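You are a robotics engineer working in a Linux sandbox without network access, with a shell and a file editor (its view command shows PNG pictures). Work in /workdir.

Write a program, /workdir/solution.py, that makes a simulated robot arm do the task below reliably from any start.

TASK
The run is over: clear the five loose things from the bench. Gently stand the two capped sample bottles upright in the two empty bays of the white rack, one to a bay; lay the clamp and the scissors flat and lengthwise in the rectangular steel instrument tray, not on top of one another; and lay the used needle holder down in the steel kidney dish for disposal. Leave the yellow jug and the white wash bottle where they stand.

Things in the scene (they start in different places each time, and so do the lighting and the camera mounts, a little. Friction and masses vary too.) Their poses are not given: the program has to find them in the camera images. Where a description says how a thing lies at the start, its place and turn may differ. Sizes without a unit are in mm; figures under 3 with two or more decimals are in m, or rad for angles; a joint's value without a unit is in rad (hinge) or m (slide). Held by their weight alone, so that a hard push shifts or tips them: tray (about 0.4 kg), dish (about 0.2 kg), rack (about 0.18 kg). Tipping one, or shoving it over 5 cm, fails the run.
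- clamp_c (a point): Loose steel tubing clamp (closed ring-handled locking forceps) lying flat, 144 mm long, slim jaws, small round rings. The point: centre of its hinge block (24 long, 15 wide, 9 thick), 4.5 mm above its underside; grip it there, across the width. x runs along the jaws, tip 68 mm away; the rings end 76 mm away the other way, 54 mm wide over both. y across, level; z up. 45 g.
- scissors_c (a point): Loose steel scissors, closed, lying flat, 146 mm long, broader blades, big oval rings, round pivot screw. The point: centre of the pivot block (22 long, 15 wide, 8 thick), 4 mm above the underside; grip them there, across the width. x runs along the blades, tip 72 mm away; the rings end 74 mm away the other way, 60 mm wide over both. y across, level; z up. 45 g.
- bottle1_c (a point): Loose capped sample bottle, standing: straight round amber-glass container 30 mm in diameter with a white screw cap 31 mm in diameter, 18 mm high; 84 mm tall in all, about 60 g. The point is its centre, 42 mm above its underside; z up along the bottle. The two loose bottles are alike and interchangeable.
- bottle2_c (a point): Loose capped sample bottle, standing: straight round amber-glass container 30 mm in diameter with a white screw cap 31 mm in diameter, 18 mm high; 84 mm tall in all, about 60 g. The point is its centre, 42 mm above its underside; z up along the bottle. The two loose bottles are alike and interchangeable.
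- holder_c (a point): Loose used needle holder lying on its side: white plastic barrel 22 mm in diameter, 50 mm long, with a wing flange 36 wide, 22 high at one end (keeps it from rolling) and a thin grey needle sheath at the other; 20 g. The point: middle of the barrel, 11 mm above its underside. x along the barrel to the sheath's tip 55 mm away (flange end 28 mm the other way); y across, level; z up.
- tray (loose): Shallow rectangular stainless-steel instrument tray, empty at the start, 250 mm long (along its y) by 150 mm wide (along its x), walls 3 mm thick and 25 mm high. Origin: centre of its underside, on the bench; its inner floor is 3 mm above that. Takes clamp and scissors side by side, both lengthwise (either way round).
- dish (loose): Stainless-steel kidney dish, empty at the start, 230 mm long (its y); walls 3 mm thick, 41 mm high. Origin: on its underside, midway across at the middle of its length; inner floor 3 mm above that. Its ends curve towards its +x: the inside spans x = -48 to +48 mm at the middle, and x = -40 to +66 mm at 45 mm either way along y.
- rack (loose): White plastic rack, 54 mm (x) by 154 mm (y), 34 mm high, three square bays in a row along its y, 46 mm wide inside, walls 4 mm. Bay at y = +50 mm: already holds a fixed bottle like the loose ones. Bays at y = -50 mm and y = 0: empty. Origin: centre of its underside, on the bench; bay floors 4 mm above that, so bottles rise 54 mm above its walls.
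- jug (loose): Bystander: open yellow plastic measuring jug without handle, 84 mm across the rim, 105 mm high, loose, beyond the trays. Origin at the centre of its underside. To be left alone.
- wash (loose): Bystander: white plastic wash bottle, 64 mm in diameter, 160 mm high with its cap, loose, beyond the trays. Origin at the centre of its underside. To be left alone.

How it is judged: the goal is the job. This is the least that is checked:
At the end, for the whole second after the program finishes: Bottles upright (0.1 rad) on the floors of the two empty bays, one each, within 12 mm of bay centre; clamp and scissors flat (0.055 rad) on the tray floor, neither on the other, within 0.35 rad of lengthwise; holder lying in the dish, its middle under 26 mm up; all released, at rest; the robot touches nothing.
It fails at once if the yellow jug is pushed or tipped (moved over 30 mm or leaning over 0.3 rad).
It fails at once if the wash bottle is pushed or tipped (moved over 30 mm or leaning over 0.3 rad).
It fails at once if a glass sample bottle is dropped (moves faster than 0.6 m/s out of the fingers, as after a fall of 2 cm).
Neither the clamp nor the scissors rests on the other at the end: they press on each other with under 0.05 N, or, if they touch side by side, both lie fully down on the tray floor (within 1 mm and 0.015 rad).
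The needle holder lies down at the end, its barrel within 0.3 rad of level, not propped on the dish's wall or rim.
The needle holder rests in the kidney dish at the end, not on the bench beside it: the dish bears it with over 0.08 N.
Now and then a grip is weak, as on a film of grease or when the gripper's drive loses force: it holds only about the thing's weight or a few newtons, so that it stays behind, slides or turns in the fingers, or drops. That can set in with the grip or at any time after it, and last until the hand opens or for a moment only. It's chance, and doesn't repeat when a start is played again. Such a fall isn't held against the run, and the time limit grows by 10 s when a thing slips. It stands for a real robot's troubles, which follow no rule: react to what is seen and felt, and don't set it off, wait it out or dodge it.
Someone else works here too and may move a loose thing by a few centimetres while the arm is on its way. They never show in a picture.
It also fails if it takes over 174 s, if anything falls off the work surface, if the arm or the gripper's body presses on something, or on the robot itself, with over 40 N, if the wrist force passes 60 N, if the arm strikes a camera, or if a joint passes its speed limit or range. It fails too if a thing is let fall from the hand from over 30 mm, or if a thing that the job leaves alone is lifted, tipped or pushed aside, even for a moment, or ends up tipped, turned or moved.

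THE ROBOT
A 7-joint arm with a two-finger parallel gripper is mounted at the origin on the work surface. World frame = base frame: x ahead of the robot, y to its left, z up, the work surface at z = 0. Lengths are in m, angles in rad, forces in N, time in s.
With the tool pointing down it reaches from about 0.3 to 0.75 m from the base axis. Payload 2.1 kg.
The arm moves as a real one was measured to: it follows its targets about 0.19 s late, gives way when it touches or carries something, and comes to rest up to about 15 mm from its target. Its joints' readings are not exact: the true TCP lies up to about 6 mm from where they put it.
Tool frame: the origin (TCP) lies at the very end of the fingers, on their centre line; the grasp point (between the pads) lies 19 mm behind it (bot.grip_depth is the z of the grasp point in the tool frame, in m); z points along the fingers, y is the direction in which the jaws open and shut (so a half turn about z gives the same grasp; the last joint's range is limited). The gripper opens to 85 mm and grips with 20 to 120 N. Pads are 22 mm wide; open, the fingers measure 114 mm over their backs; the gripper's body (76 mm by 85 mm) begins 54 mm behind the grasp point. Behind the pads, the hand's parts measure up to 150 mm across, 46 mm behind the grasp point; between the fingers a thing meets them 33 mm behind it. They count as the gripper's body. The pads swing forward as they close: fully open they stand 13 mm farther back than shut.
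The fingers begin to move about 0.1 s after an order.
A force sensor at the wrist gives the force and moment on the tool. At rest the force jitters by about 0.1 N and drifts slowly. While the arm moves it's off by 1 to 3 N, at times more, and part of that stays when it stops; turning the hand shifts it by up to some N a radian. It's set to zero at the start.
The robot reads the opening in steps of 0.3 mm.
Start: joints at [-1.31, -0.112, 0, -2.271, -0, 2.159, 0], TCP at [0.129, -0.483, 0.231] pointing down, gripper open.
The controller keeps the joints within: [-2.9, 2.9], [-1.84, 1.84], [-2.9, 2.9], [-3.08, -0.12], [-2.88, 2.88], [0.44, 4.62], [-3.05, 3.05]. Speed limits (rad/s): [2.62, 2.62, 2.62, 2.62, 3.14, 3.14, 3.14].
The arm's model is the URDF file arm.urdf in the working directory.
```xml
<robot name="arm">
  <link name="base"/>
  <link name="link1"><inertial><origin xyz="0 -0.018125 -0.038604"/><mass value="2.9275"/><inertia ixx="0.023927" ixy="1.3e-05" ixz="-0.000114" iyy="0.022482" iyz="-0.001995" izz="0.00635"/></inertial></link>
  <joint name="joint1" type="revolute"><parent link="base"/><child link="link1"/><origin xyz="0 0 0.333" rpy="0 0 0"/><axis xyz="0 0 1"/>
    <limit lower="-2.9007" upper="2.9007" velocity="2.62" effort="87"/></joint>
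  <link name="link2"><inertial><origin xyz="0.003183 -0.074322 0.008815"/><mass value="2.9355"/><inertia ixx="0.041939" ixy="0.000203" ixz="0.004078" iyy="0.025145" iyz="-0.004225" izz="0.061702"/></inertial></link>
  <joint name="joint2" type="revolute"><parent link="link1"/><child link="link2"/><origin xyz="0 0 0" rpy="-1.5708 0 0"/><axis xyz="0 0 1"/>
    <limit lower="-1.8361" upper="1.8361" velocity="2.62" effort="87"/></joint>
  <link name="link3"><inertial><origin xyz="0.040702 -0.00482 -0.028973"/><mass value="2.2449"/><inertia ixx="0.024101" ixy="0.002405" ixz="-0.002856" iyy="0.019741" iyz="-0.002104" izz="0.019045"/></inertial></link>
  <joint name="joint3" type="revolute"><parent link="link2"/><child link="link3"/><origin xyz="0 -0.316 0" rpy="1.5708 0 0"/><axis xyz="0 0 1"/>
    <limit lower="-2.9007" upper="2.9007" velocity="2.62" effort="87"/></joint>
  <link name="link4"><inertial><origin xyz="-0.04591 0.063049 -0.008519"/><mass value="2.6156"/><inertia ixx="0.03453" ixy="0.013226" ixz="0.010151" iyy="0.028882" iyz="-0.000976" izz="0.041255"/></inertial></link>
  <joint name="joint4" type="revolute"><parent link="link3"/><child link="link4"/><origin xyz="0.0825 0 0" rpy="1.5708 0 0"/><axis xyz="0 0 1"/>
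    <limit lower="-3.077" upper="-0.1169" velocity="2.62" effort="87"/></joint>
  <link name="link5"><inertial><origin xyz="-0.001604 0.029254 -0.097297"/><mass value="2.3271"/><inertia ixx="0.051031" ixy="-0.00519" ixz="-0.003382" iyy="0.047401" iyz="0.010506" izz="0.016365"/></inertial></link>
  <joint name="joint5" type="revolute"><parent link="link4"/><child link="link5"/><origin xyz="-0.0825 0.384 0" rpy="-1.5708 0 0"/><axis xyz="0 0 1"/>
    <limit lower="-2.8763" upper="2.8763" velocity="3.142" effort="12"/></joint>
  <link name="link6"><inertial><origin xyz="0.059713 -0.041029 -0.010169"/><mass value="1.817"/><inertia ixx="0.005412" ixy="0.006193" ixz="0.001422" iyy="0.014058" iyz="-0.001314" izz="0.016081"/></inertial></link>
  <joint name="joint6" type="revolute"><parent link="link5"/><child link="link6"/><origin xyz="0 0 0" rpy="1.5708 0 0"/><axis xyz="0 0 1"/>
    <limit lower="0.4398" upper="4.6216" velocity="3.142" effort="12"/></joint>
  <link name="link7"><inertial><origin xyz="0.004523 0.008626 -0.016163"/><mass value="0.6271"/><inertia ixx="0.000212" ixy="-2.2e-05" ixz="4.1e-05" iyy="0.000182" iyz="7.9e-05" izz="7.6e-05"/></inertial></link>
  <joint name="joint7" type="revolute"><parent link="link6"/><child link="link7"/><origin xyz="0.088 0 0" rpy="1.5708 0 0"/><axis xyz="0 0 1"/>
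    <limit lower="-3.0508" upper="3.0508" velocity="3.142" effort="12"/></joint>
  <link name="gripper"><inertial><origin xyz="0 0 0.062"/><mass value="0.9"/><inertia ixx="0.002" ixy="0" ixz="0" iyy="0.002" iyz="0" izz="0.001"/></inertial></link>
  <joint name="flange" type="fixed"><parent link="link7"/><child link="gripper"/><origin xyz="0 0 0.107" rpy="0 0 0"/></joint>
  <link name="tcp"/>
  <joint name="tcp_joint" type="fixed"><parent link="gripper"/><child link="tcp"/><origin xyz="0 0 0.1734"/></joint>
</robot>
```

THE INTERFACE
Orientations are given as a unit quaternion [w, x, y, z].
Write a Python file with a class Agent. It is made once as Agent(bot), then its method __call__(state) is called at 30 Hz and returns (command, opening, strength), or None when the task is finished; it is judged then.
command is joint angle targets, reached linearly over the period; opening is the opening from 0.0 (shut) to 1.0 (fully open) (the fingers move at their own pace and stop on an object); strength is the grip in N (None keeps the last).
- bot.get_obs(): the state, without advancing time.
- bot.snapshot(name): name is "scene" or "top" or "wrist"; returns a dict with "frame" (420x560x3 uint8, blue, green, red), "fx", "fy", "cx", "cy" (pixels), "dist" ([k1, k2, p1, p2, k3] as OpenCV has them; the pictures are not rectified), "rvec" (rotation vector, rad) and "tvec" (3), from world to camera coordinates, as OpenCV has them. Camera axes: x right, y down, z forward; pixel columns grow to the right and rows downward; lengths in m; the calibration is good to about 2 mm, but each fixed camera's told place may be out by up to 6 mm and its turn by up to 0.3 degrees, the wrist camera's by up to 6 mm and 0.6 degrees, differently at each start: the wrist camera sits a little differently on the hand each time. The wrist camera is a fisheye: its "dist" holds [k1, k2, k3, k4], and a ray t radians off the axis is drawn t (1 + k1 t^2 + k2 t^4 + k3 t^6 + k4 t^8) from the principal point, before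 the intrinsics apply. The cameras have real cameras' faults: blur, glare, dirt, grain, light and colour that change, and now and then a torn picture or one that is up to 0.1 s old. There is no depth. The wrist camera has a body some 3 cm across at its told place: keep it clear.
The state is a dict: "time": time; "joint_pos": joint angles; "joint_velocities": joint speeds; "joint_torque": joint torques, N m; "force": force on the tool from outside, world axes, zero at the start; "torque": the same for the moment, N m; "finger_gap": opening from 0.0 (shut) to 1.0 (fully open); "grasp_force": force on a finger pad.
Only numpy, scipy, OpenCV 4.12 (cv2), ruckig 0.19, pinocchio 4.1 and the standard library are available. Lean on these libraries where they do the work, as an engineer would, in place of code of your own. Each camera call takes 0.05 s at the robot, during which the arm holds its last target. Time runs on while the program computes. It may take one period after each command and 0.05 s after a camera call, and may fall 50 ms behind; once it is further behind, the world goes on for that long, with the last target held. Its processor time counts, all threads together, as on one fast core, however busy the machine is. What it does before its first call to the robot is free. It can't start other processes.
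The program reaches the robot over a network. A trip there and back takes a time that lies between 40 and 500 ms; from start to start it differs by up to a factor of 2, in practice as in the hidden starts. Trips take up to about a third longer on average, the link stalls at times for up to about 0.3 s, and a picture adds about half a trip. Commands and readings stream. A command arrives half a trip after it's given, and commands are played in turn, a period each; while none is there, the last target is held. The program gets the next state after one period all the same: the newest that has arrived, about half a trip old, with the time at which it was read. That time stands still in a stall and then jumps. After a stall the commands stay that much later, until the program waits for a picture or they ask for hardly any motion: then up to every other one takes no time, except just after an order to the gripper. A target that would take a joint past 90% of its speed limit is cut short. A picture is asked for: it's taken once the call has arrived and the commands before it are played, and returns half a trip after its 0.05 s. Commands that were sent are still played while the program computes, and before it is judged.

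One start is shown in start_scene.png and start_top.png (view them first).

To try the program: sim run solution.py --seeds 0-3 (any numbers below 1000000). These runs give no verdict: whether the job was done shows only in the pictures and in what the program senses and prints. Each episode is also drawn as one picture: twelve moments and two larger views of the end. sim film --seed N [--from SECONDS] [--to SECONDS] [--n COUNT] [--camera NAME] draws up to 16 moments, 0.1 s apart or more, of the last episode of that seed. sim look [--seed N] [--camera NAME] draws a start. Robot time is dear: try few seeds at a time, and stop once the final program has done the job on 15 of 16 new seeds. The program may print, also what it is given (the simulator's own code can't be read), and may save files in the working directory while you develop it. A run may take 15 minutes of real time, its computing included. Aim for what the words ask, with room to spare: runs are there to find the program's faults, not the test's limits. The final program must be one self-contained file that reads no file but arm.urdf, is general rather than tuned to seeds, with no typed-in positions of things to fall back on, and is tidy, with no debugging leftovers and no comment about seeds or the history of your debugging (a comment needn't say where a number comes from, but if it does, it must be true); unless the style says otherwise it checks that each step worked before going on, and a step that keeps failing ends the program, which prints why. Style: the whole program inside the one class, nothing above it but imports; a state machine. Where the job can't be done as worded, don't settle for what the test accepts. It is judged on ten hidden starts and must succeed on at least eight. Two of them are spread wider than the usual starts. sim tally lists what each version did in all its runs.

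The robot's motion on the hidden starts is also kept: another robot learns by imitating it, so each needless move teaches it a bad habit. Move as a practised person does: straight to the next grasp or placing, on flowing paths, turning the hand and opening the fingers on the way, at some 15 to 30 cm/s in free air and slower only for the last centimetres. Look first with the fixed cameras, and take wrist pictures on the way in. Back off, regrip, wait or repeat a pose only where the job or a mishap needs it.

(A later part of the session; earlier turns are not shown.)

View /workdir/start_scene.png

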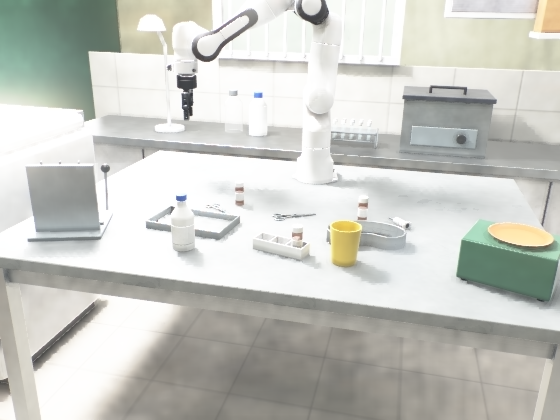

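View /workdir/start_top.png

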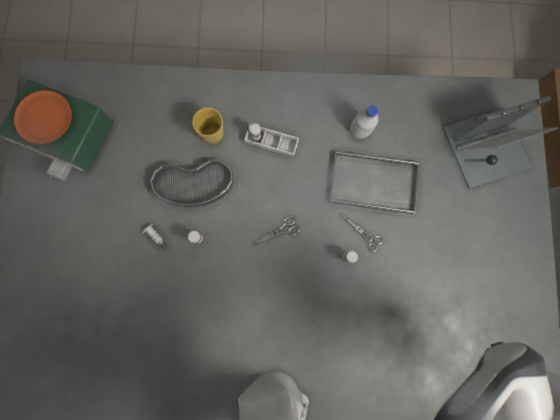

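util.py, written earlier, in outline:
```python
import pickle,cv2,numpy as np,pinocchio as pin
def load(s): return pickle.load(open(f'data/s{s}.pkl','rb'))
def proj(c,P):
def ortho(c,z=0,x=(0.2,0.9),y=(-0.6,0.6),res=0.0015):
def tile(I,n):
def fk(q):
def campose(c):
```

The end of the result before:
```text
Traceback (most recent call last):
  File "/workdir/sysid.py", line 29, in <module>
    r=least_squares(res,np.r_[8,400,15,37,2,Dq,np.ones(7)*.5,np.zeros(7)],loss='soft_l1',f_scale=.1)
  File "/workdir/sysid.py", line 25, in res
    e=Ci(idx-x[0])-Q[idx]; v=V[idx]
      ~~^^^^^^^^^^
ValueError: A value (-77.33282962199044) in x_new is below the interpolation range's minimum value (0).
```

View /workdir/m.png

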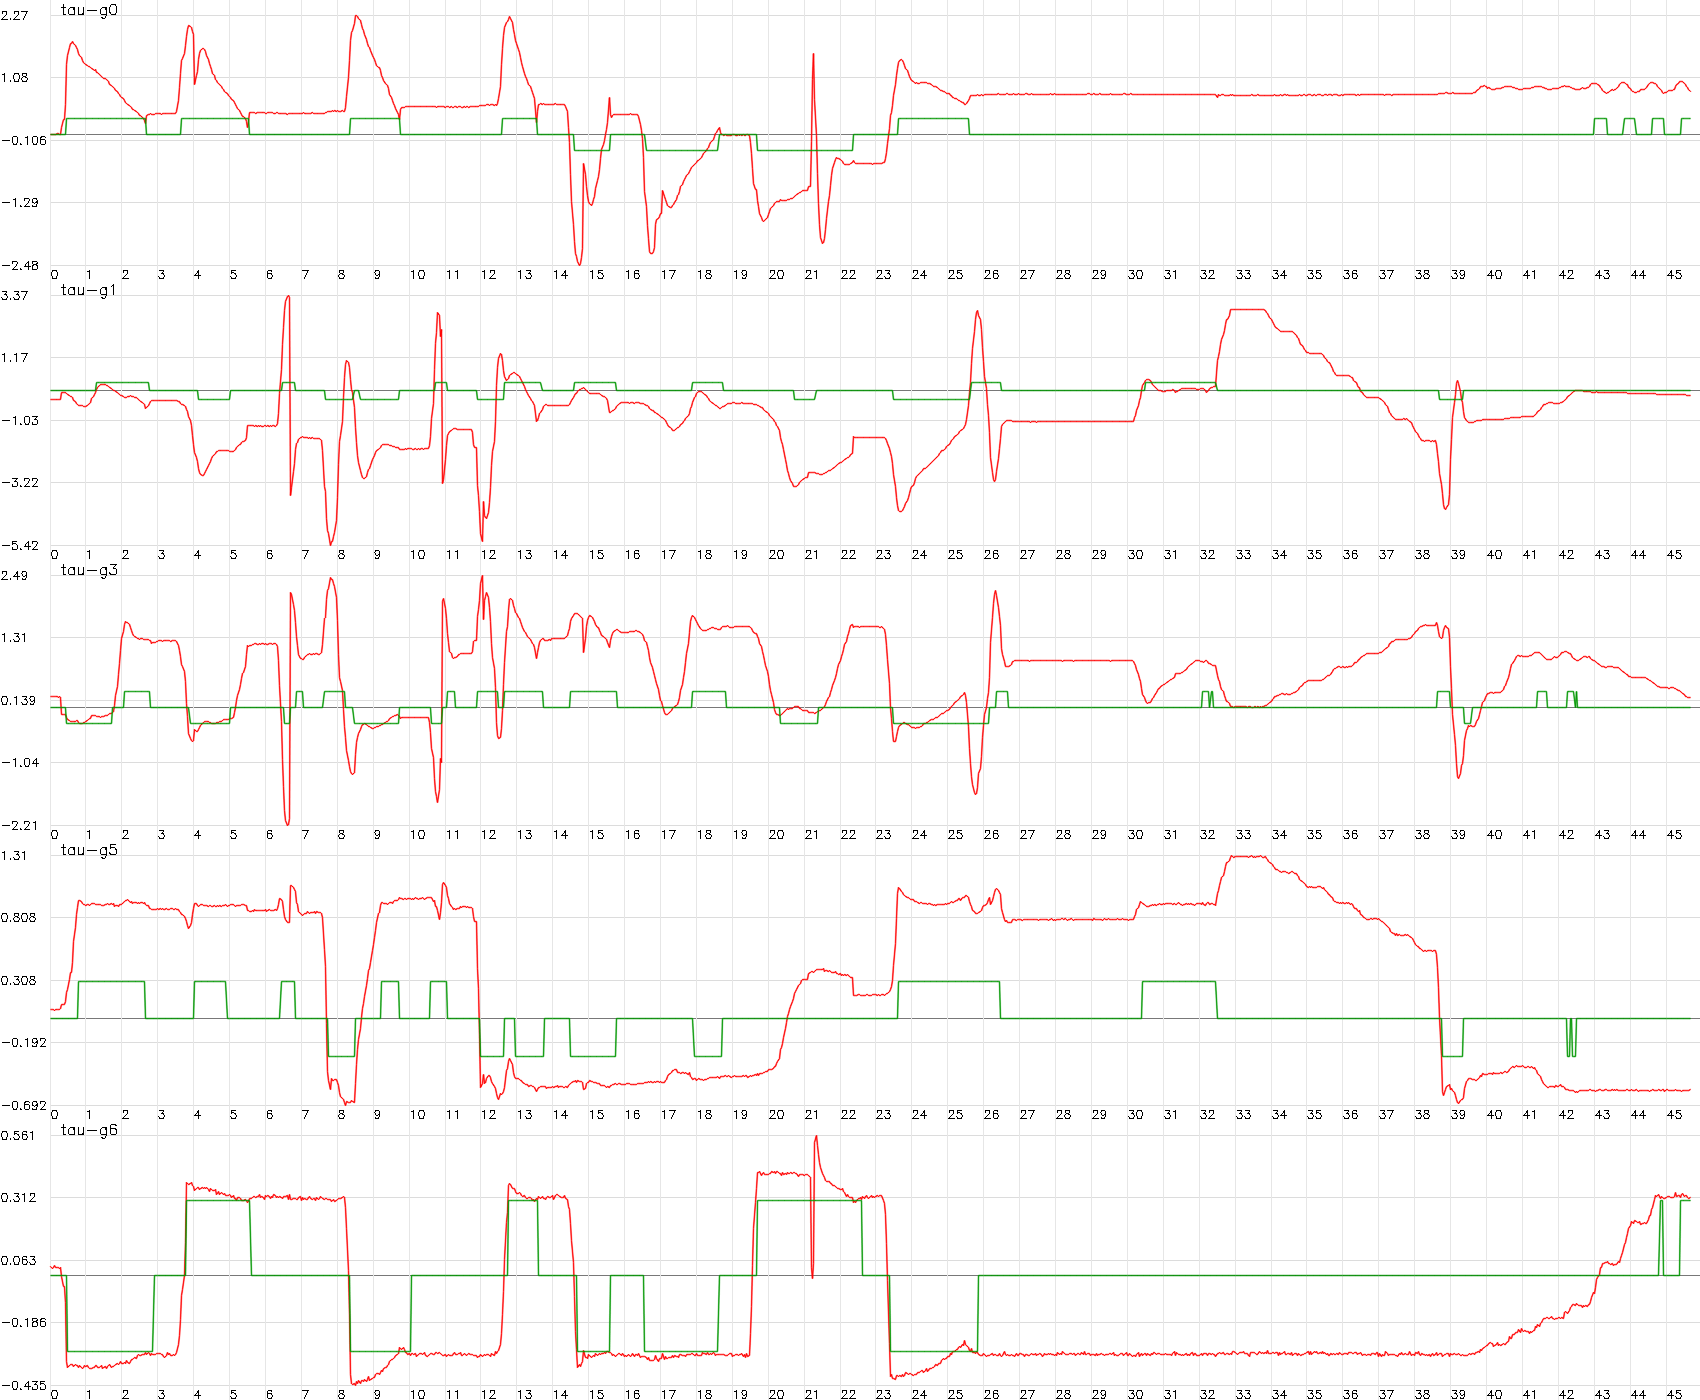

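```bash
cd /workdir; cat > sysid.py <<'E'
from util import *
from scipy.interpolate import interp1d
from scipy.signal import savgol_filter
from scipy.optimize import least_squares
np.set_printoptions(precision=3,suppress=True,linewidth=170)
log,pics=pickle.load(open('exp/e1.pkl','rb'))
t=np.array([l[0]['time'] for l in log]); Q=np.array([l[0]['joint_pos'] for l in log]); C=np.array([l[1] for l in log]); V=np.array([l[0]['joint_velocities'] for l in log]); TA=np.array([l[0]['joint_torque'] for l in log]);F=np.array([l[0]['force'] for l in log])
ks=np.array([p['k'] for p in pics])
fid=model.getFrameId('tcp');ff=model.getFrameId('gripper')
G=np.array([pin.computeGeneralizedGravity(model,data,q).copy() for q in Q])
st=np.array([i for i in range(15,len(t)) if abs(C[i]-C[i-11]).max()<1e-6 and abs(V[i]).max()<.01])
print(len(st))
Kq=np.array([40,30,50,25,35,25,10.])
def Js(idx,fr): return np.array([pin.computeFrameJacobian(model,data,Q[i],fr,pin.LOCAL_WORLD_ALIGNED).copy() for i in idx])
for fr in (ff,fid):
  J=Js(st,fr); JT=np.einsum('nki,nkj->nij',J[:,:3],J[:,:3]); JR=np.einsum('nki,nkj->nij',J[:,3:],J[:,3:])
  def res(x):
    K=np.diag(x[:7])+x[7]*JT+x[8]*JR
    return (np.einsum('nij,nj->ni',K,C[st]-Q[st])+x[9]*J[:,2]+x[10:17]-(TA-G)[st]).ravel()
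  r=least_squares(res,np.r_[Kq,400,15,0,np.zeros(7)],loss='soft_l1',f_scale=.05); print(r.x,r.fun.reshape(-1,7).std(0))
  if fr==ff: X=r.x
ok=np.array([i>15 and not ((i-ks>-1)&(i-ks<12)).any() and abs(F[i,2])<2.5 for i in range(len(t))]); idx=np.where(ok)[0]
J=Js(idx,ff); JT=np.einsum('nki,nkj->nij',J[:,:3],J[:,:3]); JR=np.einsum('nki,nkj->nij',J[:,3:],J[:,3:])
Ci=interp1d(np.arange(len(t)),C,axis=0)
K=np.diag(X[:7])+X[7]*JT+X[8]*JR
for d in (7,8,9,10,11):
  def res(x):
    D=np.diag(x[:7])+x[7]*JT+x[8]*JR
    return (np.einsum('nij,nj->ni',K,Ci(idx-d)-Q[idx])-np.einsum('nij,nj->ni',D,V[idx])+X[9]*J[:,2]+X[10:17]-(TA-G)[idx]).ravel()
  r=least_squares(res,np.r_[4,6,5,5,3,2,1,37,2.],loss='soft_l1',f_scale=.05); print(d,r.x,np.median(abs(r.fun.reshape(-1,7)),0))
A=savgol_filter(V,7,2,deriv=1,axis=0)*30
ID=np.array([pin.rnea(model,data,Q[i],V[i],A[i]).copy() for i in idx])
for j in (0,1,3,5,6):
    m=abs(V[idx,j])>.02
    B=np.c_[np.sign(V[idx,j]),V[idx,j],J[:,2,j] if j in(1,3,5) else np.ones(len(idx)),A[idx,j]][m]; y=(TA[idx]-ID)[m,j]
    r=least_squares(lambda x:B@x-y,np.zeros(4),loss='soft_l1',f_scale=.05); print(j,r.x,np.median(abs(r.fun)))
E
python sysid.py
python - <<'E'
from util import *
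log,pics=pickle.load(open('exp/e1.pkl','rb'))
P=[p for p in pics if not p['tag'].endswith('_m')]
def view(p,x,y,z,h):
    o=ortho(p,z,(x-h,x+h),(y-h,y+h),h/300)[:600,:600].copy()
    for g in np.arange(-h,h,.01):
        v=int(round(300+g/h*300)); o[v,::6]=(0,0,255); o[::6,v]=(0,0,255)
    return o
cv2.imwrite('m.png',tile([view(P[1],.42,-.32,.005,.09),view(P[3],.5,-.03,.005,.09),view(P[5],.404,.188,.011,.06),view(P[9],.62,-.31,.041,.13),view(P[8],.70,-.05,.034,.1),cv2.resize(P[0]['frame'][200:400,110:410],(900,600),interpolation=cv2.INTER_CUBIC)[:,100:700]],3))
E
```

View /workdir/m.png

```text
184
[ 38.253  30.592  54.146  24.729 901.474  25.003  10.146 390.939  14.653   0.209   0.01    0.166   0.011  -0.121   0.     -0.011   0.032] [0.01  0.022 0.019 0.028 0.007 0.008 0.006]
[  56.103   43.983   49.133   35.155 2162.663   18.757   10.277  272.355   14.53     2.133    0.011    1.165    0.087   -1.07    -0.016   -0.34     0.032] [0.043 0.056 0.049 0.186 0.019 0.047 0.006]
7 [ 8.992  9.286  9.063  7.899 -4.583  4.485  2.099 65.246  3.539] [0.105 0.112 0.081 0.135 0.018 0.027 0.023]
8 [ 7.716  8.247  3.137  7.187 -3.508  3.673  1.763 52.908  2.961] [0.076 0.076 0.056 0.09  0.014 0.021 0.018]
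9 [ 6.408  7.168 -5.858  6.413 -2.382  2.891  1.431 40.767  2.387] [0.055 0.041 0.036 0.052 0.012 0.016 0.013]
10 [  4.709   6.303 -14.438   5.487  -1.104   2.159   1.107  29.996   1.832] [0.052 0.035 0.04  0.051 0.01  0.013 0.012]
11 [  3.406   5.303 -14.768   4.705  -0.461   1.3     0.766  17.095   1.34 ] [0.055 0.052 0.046 0.076 0.011 0.014 0.012]
0 [0.905 0.067 0.043 0.124] 0.0852478993249548
1 [1.052 0.213 2.484 0.348] 0.082158485780222
3 [0.79  0.106 1.484 0.031] 0.054660722867466704
5 [0.721 0.034 2.278 0.047] 0.011315872518819825
6 [ 0.308  0.07  -0.004  0.042] 0.00852264134155753
```

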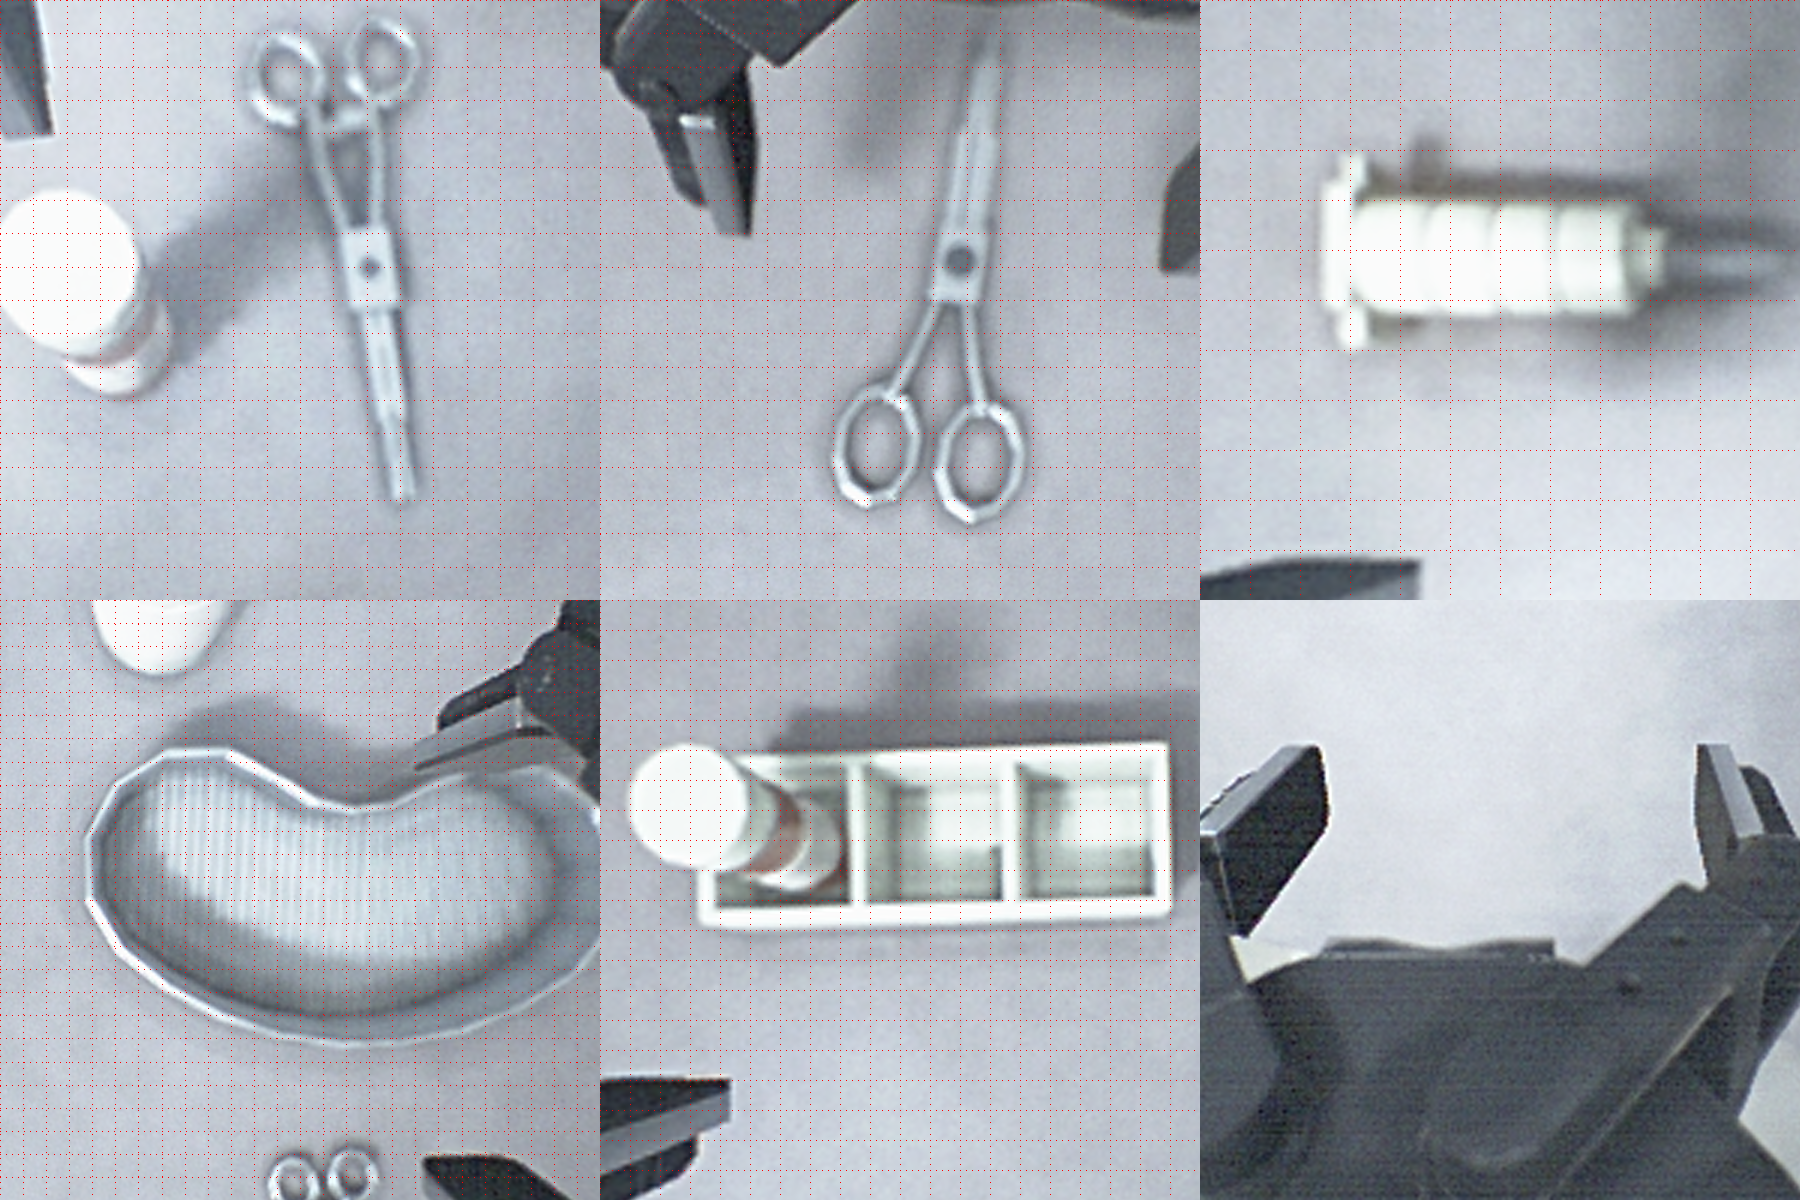

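```bash
cd /workdir; python - <<'E'
from util import *
I=[cv2.resize(load(s)['scene']['frame'][150:310,80:480],None,fx=1.5,fy=1.5,interpolation=cv2.INTER_CUBIC) for s in range(27)]
cv2.imwrite('m.png',tile(I,3))
I=[cv2.resize(load(s)['wrist']['frame'][220:340,110:390],None,fx=1.6,fy=1.6,interpolation=cv2.INTER_CUBIC) for s in range(28)]
for s in range(28):
    d=load(s); c=d['wrist']; T=fk(d['st']['joint_pos'])
    P=np.array([[x,y,z] for y in(-.0425,.0425,-.05,.05) for x in(-.011,.011) for z in(-.0135,-.051)])@T[:3,:3].T+T[:3,3]
    for u in proj(c,P): cv2.circle(I[s],(int((u[0]-110+.5)*1.6),int((u[1]-220+.5)*1.6)),1,(0,0,255),-1)
cv2.imwrite('m1.png',tile(I,4))
E
```

View /workdir/m.png

View /workdir/m1.png

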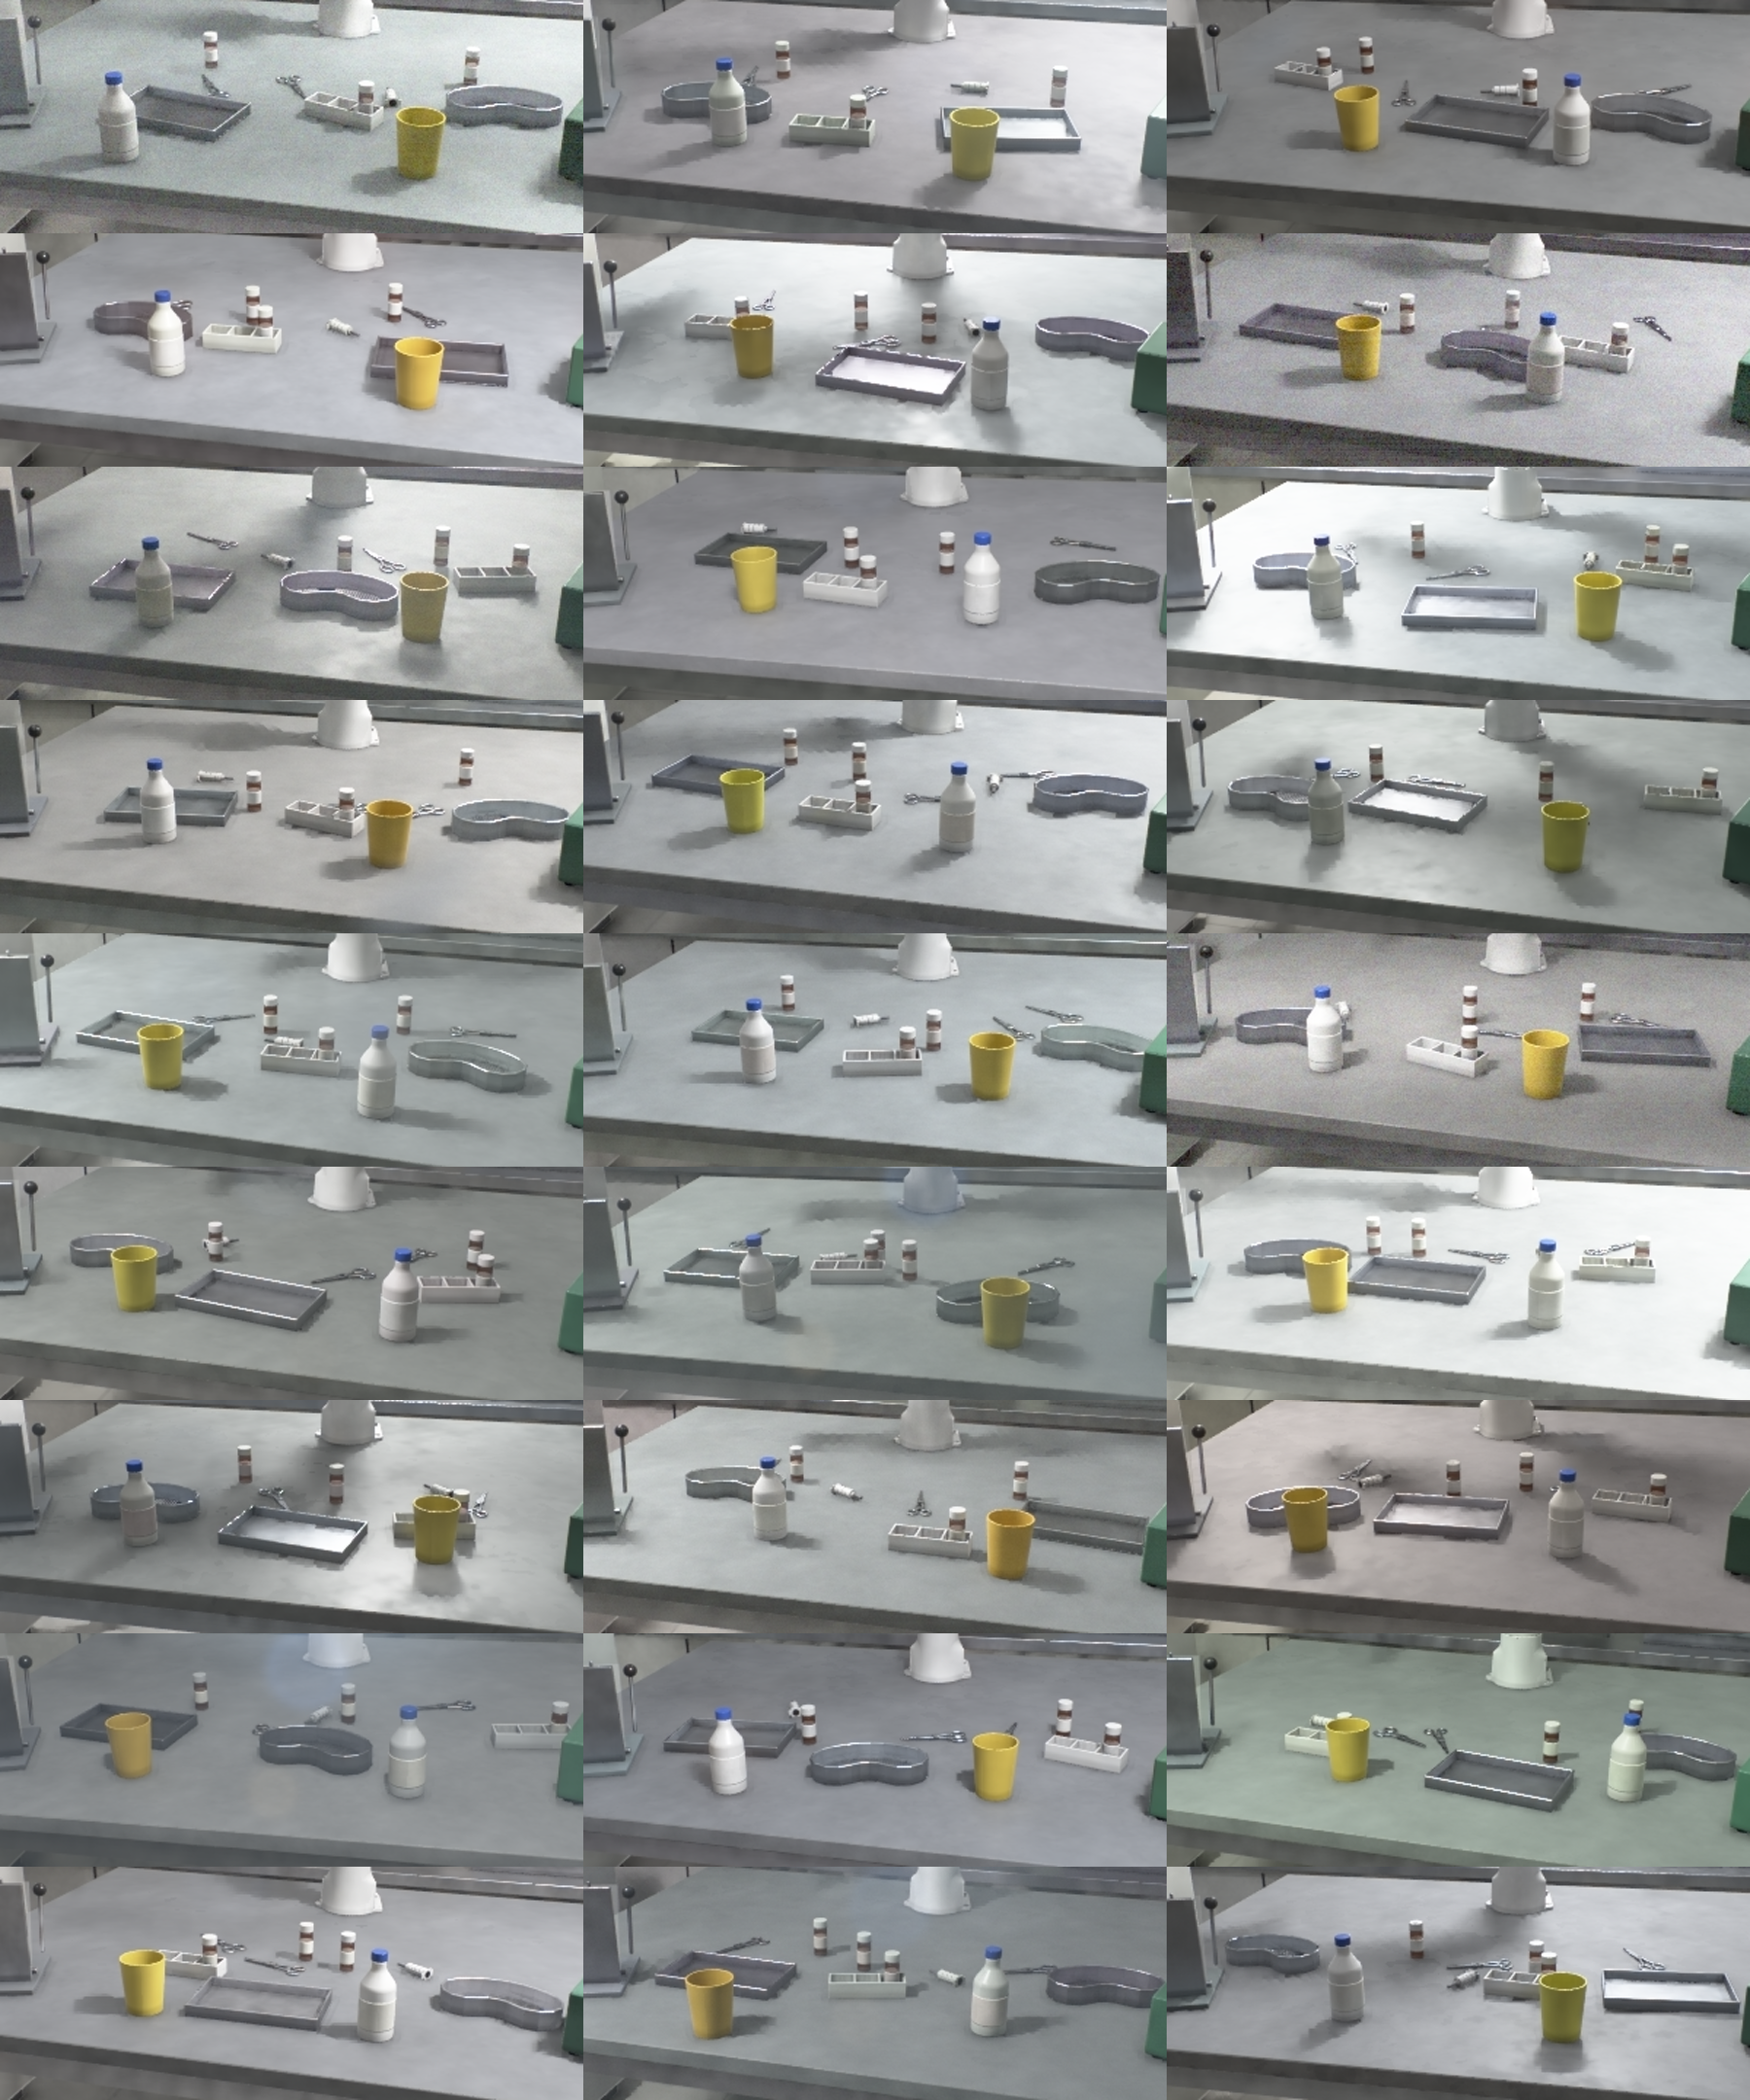

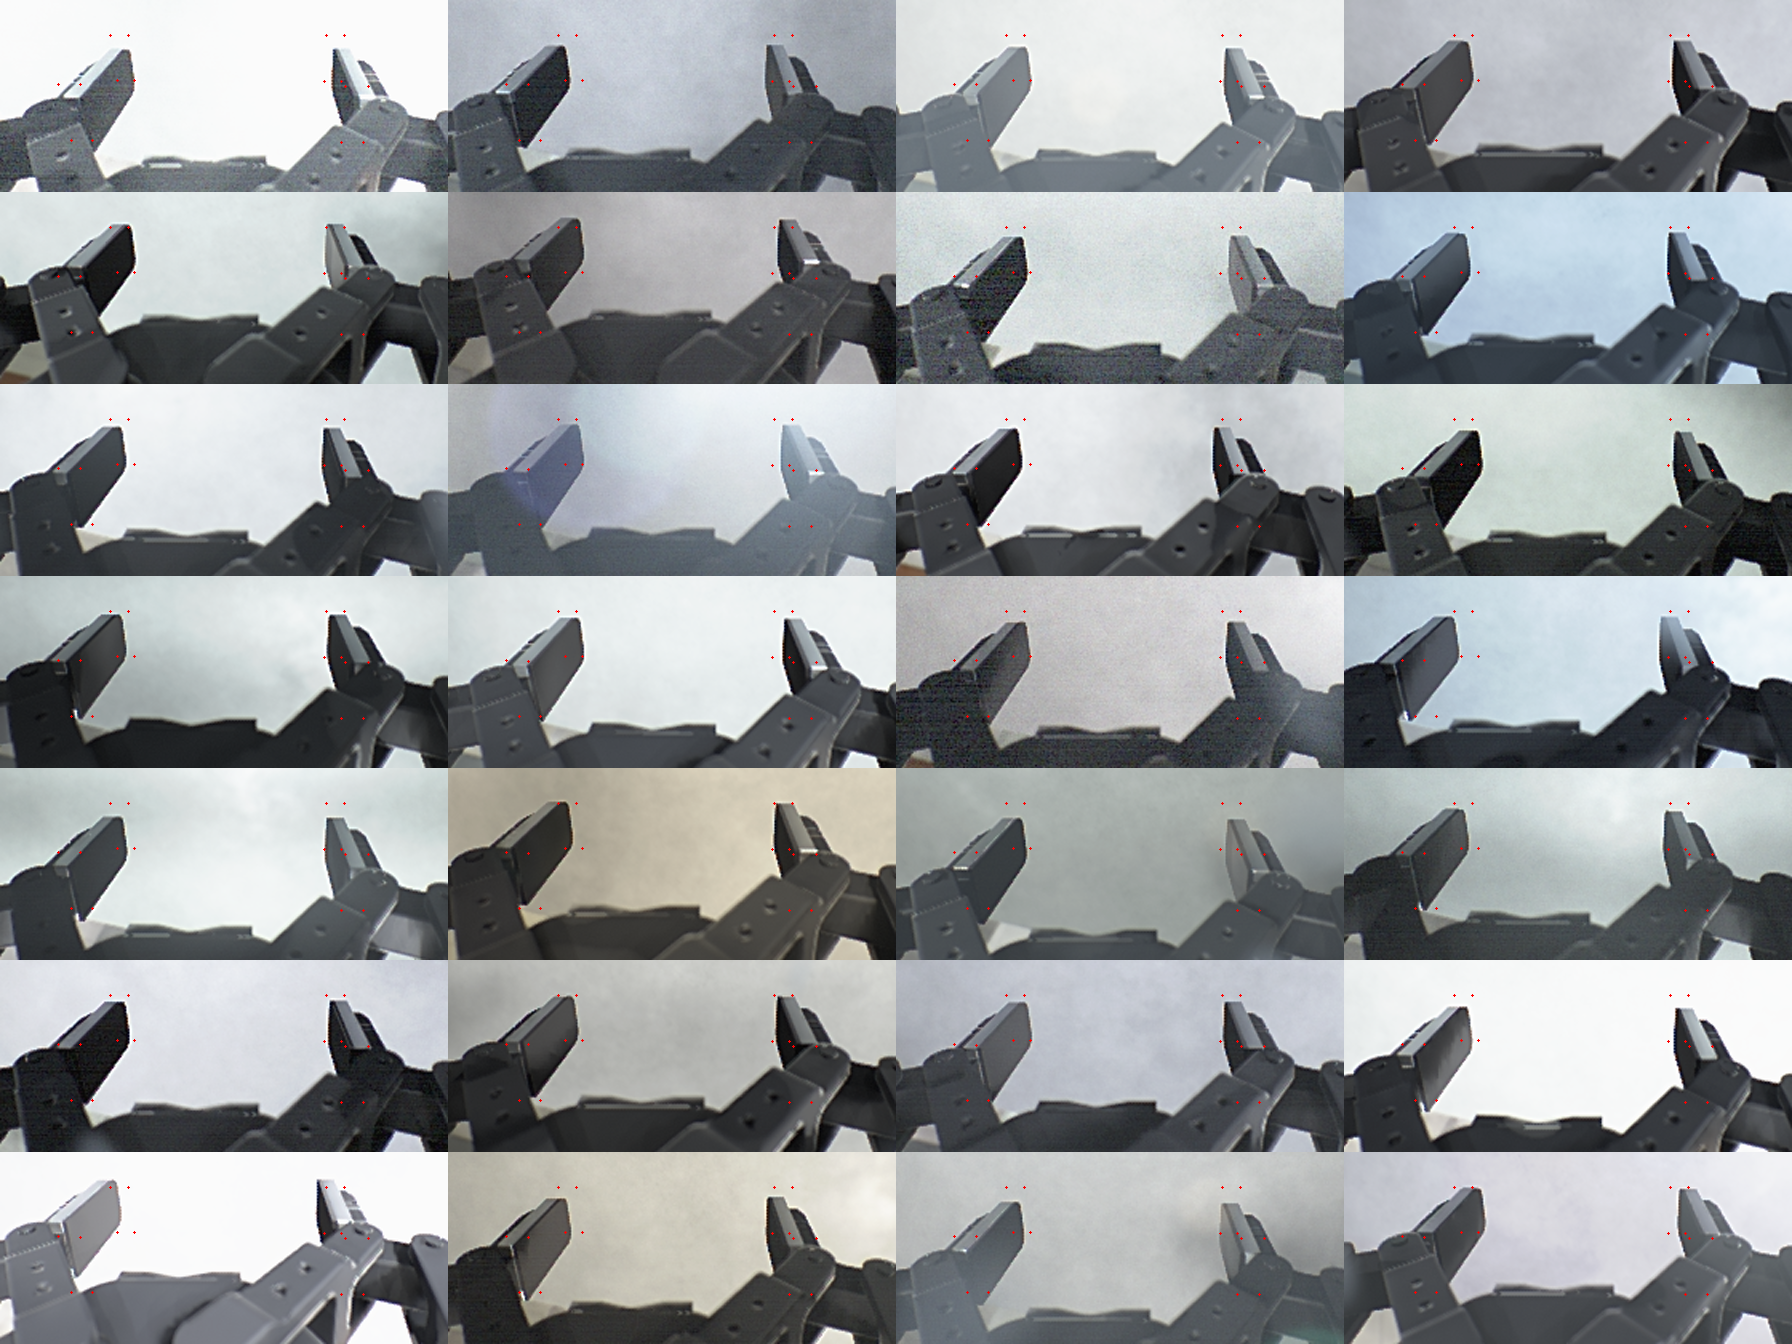

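```bash
cd /workdir; python - <<'E'
from util import *
np.set_printoptions(precision=2,suppress=True)
def g(s): return cv2.cvtColor(load(s)['wrist']['frame'],cv2.COLOR_BGR2GRAY).astype(np.float32)
def e(a):
    a=cv2.GaussianBlur(a,(0,0),1); m=np.hypot(cv2.Sobel(a,-1,1,0),cv2.Sobel(a,-1,0,1)); return m/(m+np.percentile(m[240:300,140:350],90))
ref=e(g(12)); out=[]
for name,(x0,x1,y0,y1) in dict(L=(160,195,238,285),R=(302,335,238,275),P=(190,275,300,322)).items():
    sh=[]
    for s in range(28):
        r=cv2.matchTemplate(e(g(s))[y0-20:y1+20,x0-20:x1+20],ref[y0:y1,x0:x1],cv2.TM_CCOEFF_NORMED)
        r=cv2.resize(r,None,fx=8,fy=8,interpolation=cv2.INTER_CUBIC); l=cv2.minMaxLoc(r)[3]; sh.append((np.array(l)+.5)/8-.5-20)
    sh=np.array(sh); sh-=sh.mean(0); print(name,sh.std(0),abs(sh).max(0))
    cx,cy=(x0+x1)//2,(y0+y1)//2+5; k=8 if name!='P' else 6
    A=0
    for s in range(28):
        M=np.array([[1/k,0,cx-300/k+sh[s,0]],[0,1/k,cy-300/k+sh[s,1]]])
        a=cv2.warpAffine(g(s),M,(600,600),flags=cv2.INTER_CUBIC|cv2.WARP_INVERSE_MAP); A=A+(a-a.min())/(a.max()-a.min())
    im=cv2.cvtColor((A/28*255).astype(np.uint8),cv2.COLOR_GRAY2BGR)
    d=load(0); c=d['wrist']; T=fk(d['st']['joint_pos'])
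    for zt,col in((-.0135,(0,0,255)),(-.019,(0,200,0))):
      P=np.array([[x,y,z] for y in(-.0425,.0425,-.05,.05) for x in(-.011,.011) for z in(zt,zt-.0375)])@T[:3,:3].T+T[:3,3]
      for u in proj(c,P): cv2.circle(im,(int((u[0]-cx)*k+300),int((u[1]-cy)*k+300)),3,col,-1)
    print(cx,cy,k); out.append(im)
cv2.imwrite('m.png',tile(out,3))
E
```

View /workdir/m.png

```text
L [3.75 3.9 ] [9.54 9.72]
177 266 8
R [3.59 3.85] [6.7  9.12]
318 261 8
P [5.72 6.58] [13.44 16.  ]
232 316 6
```

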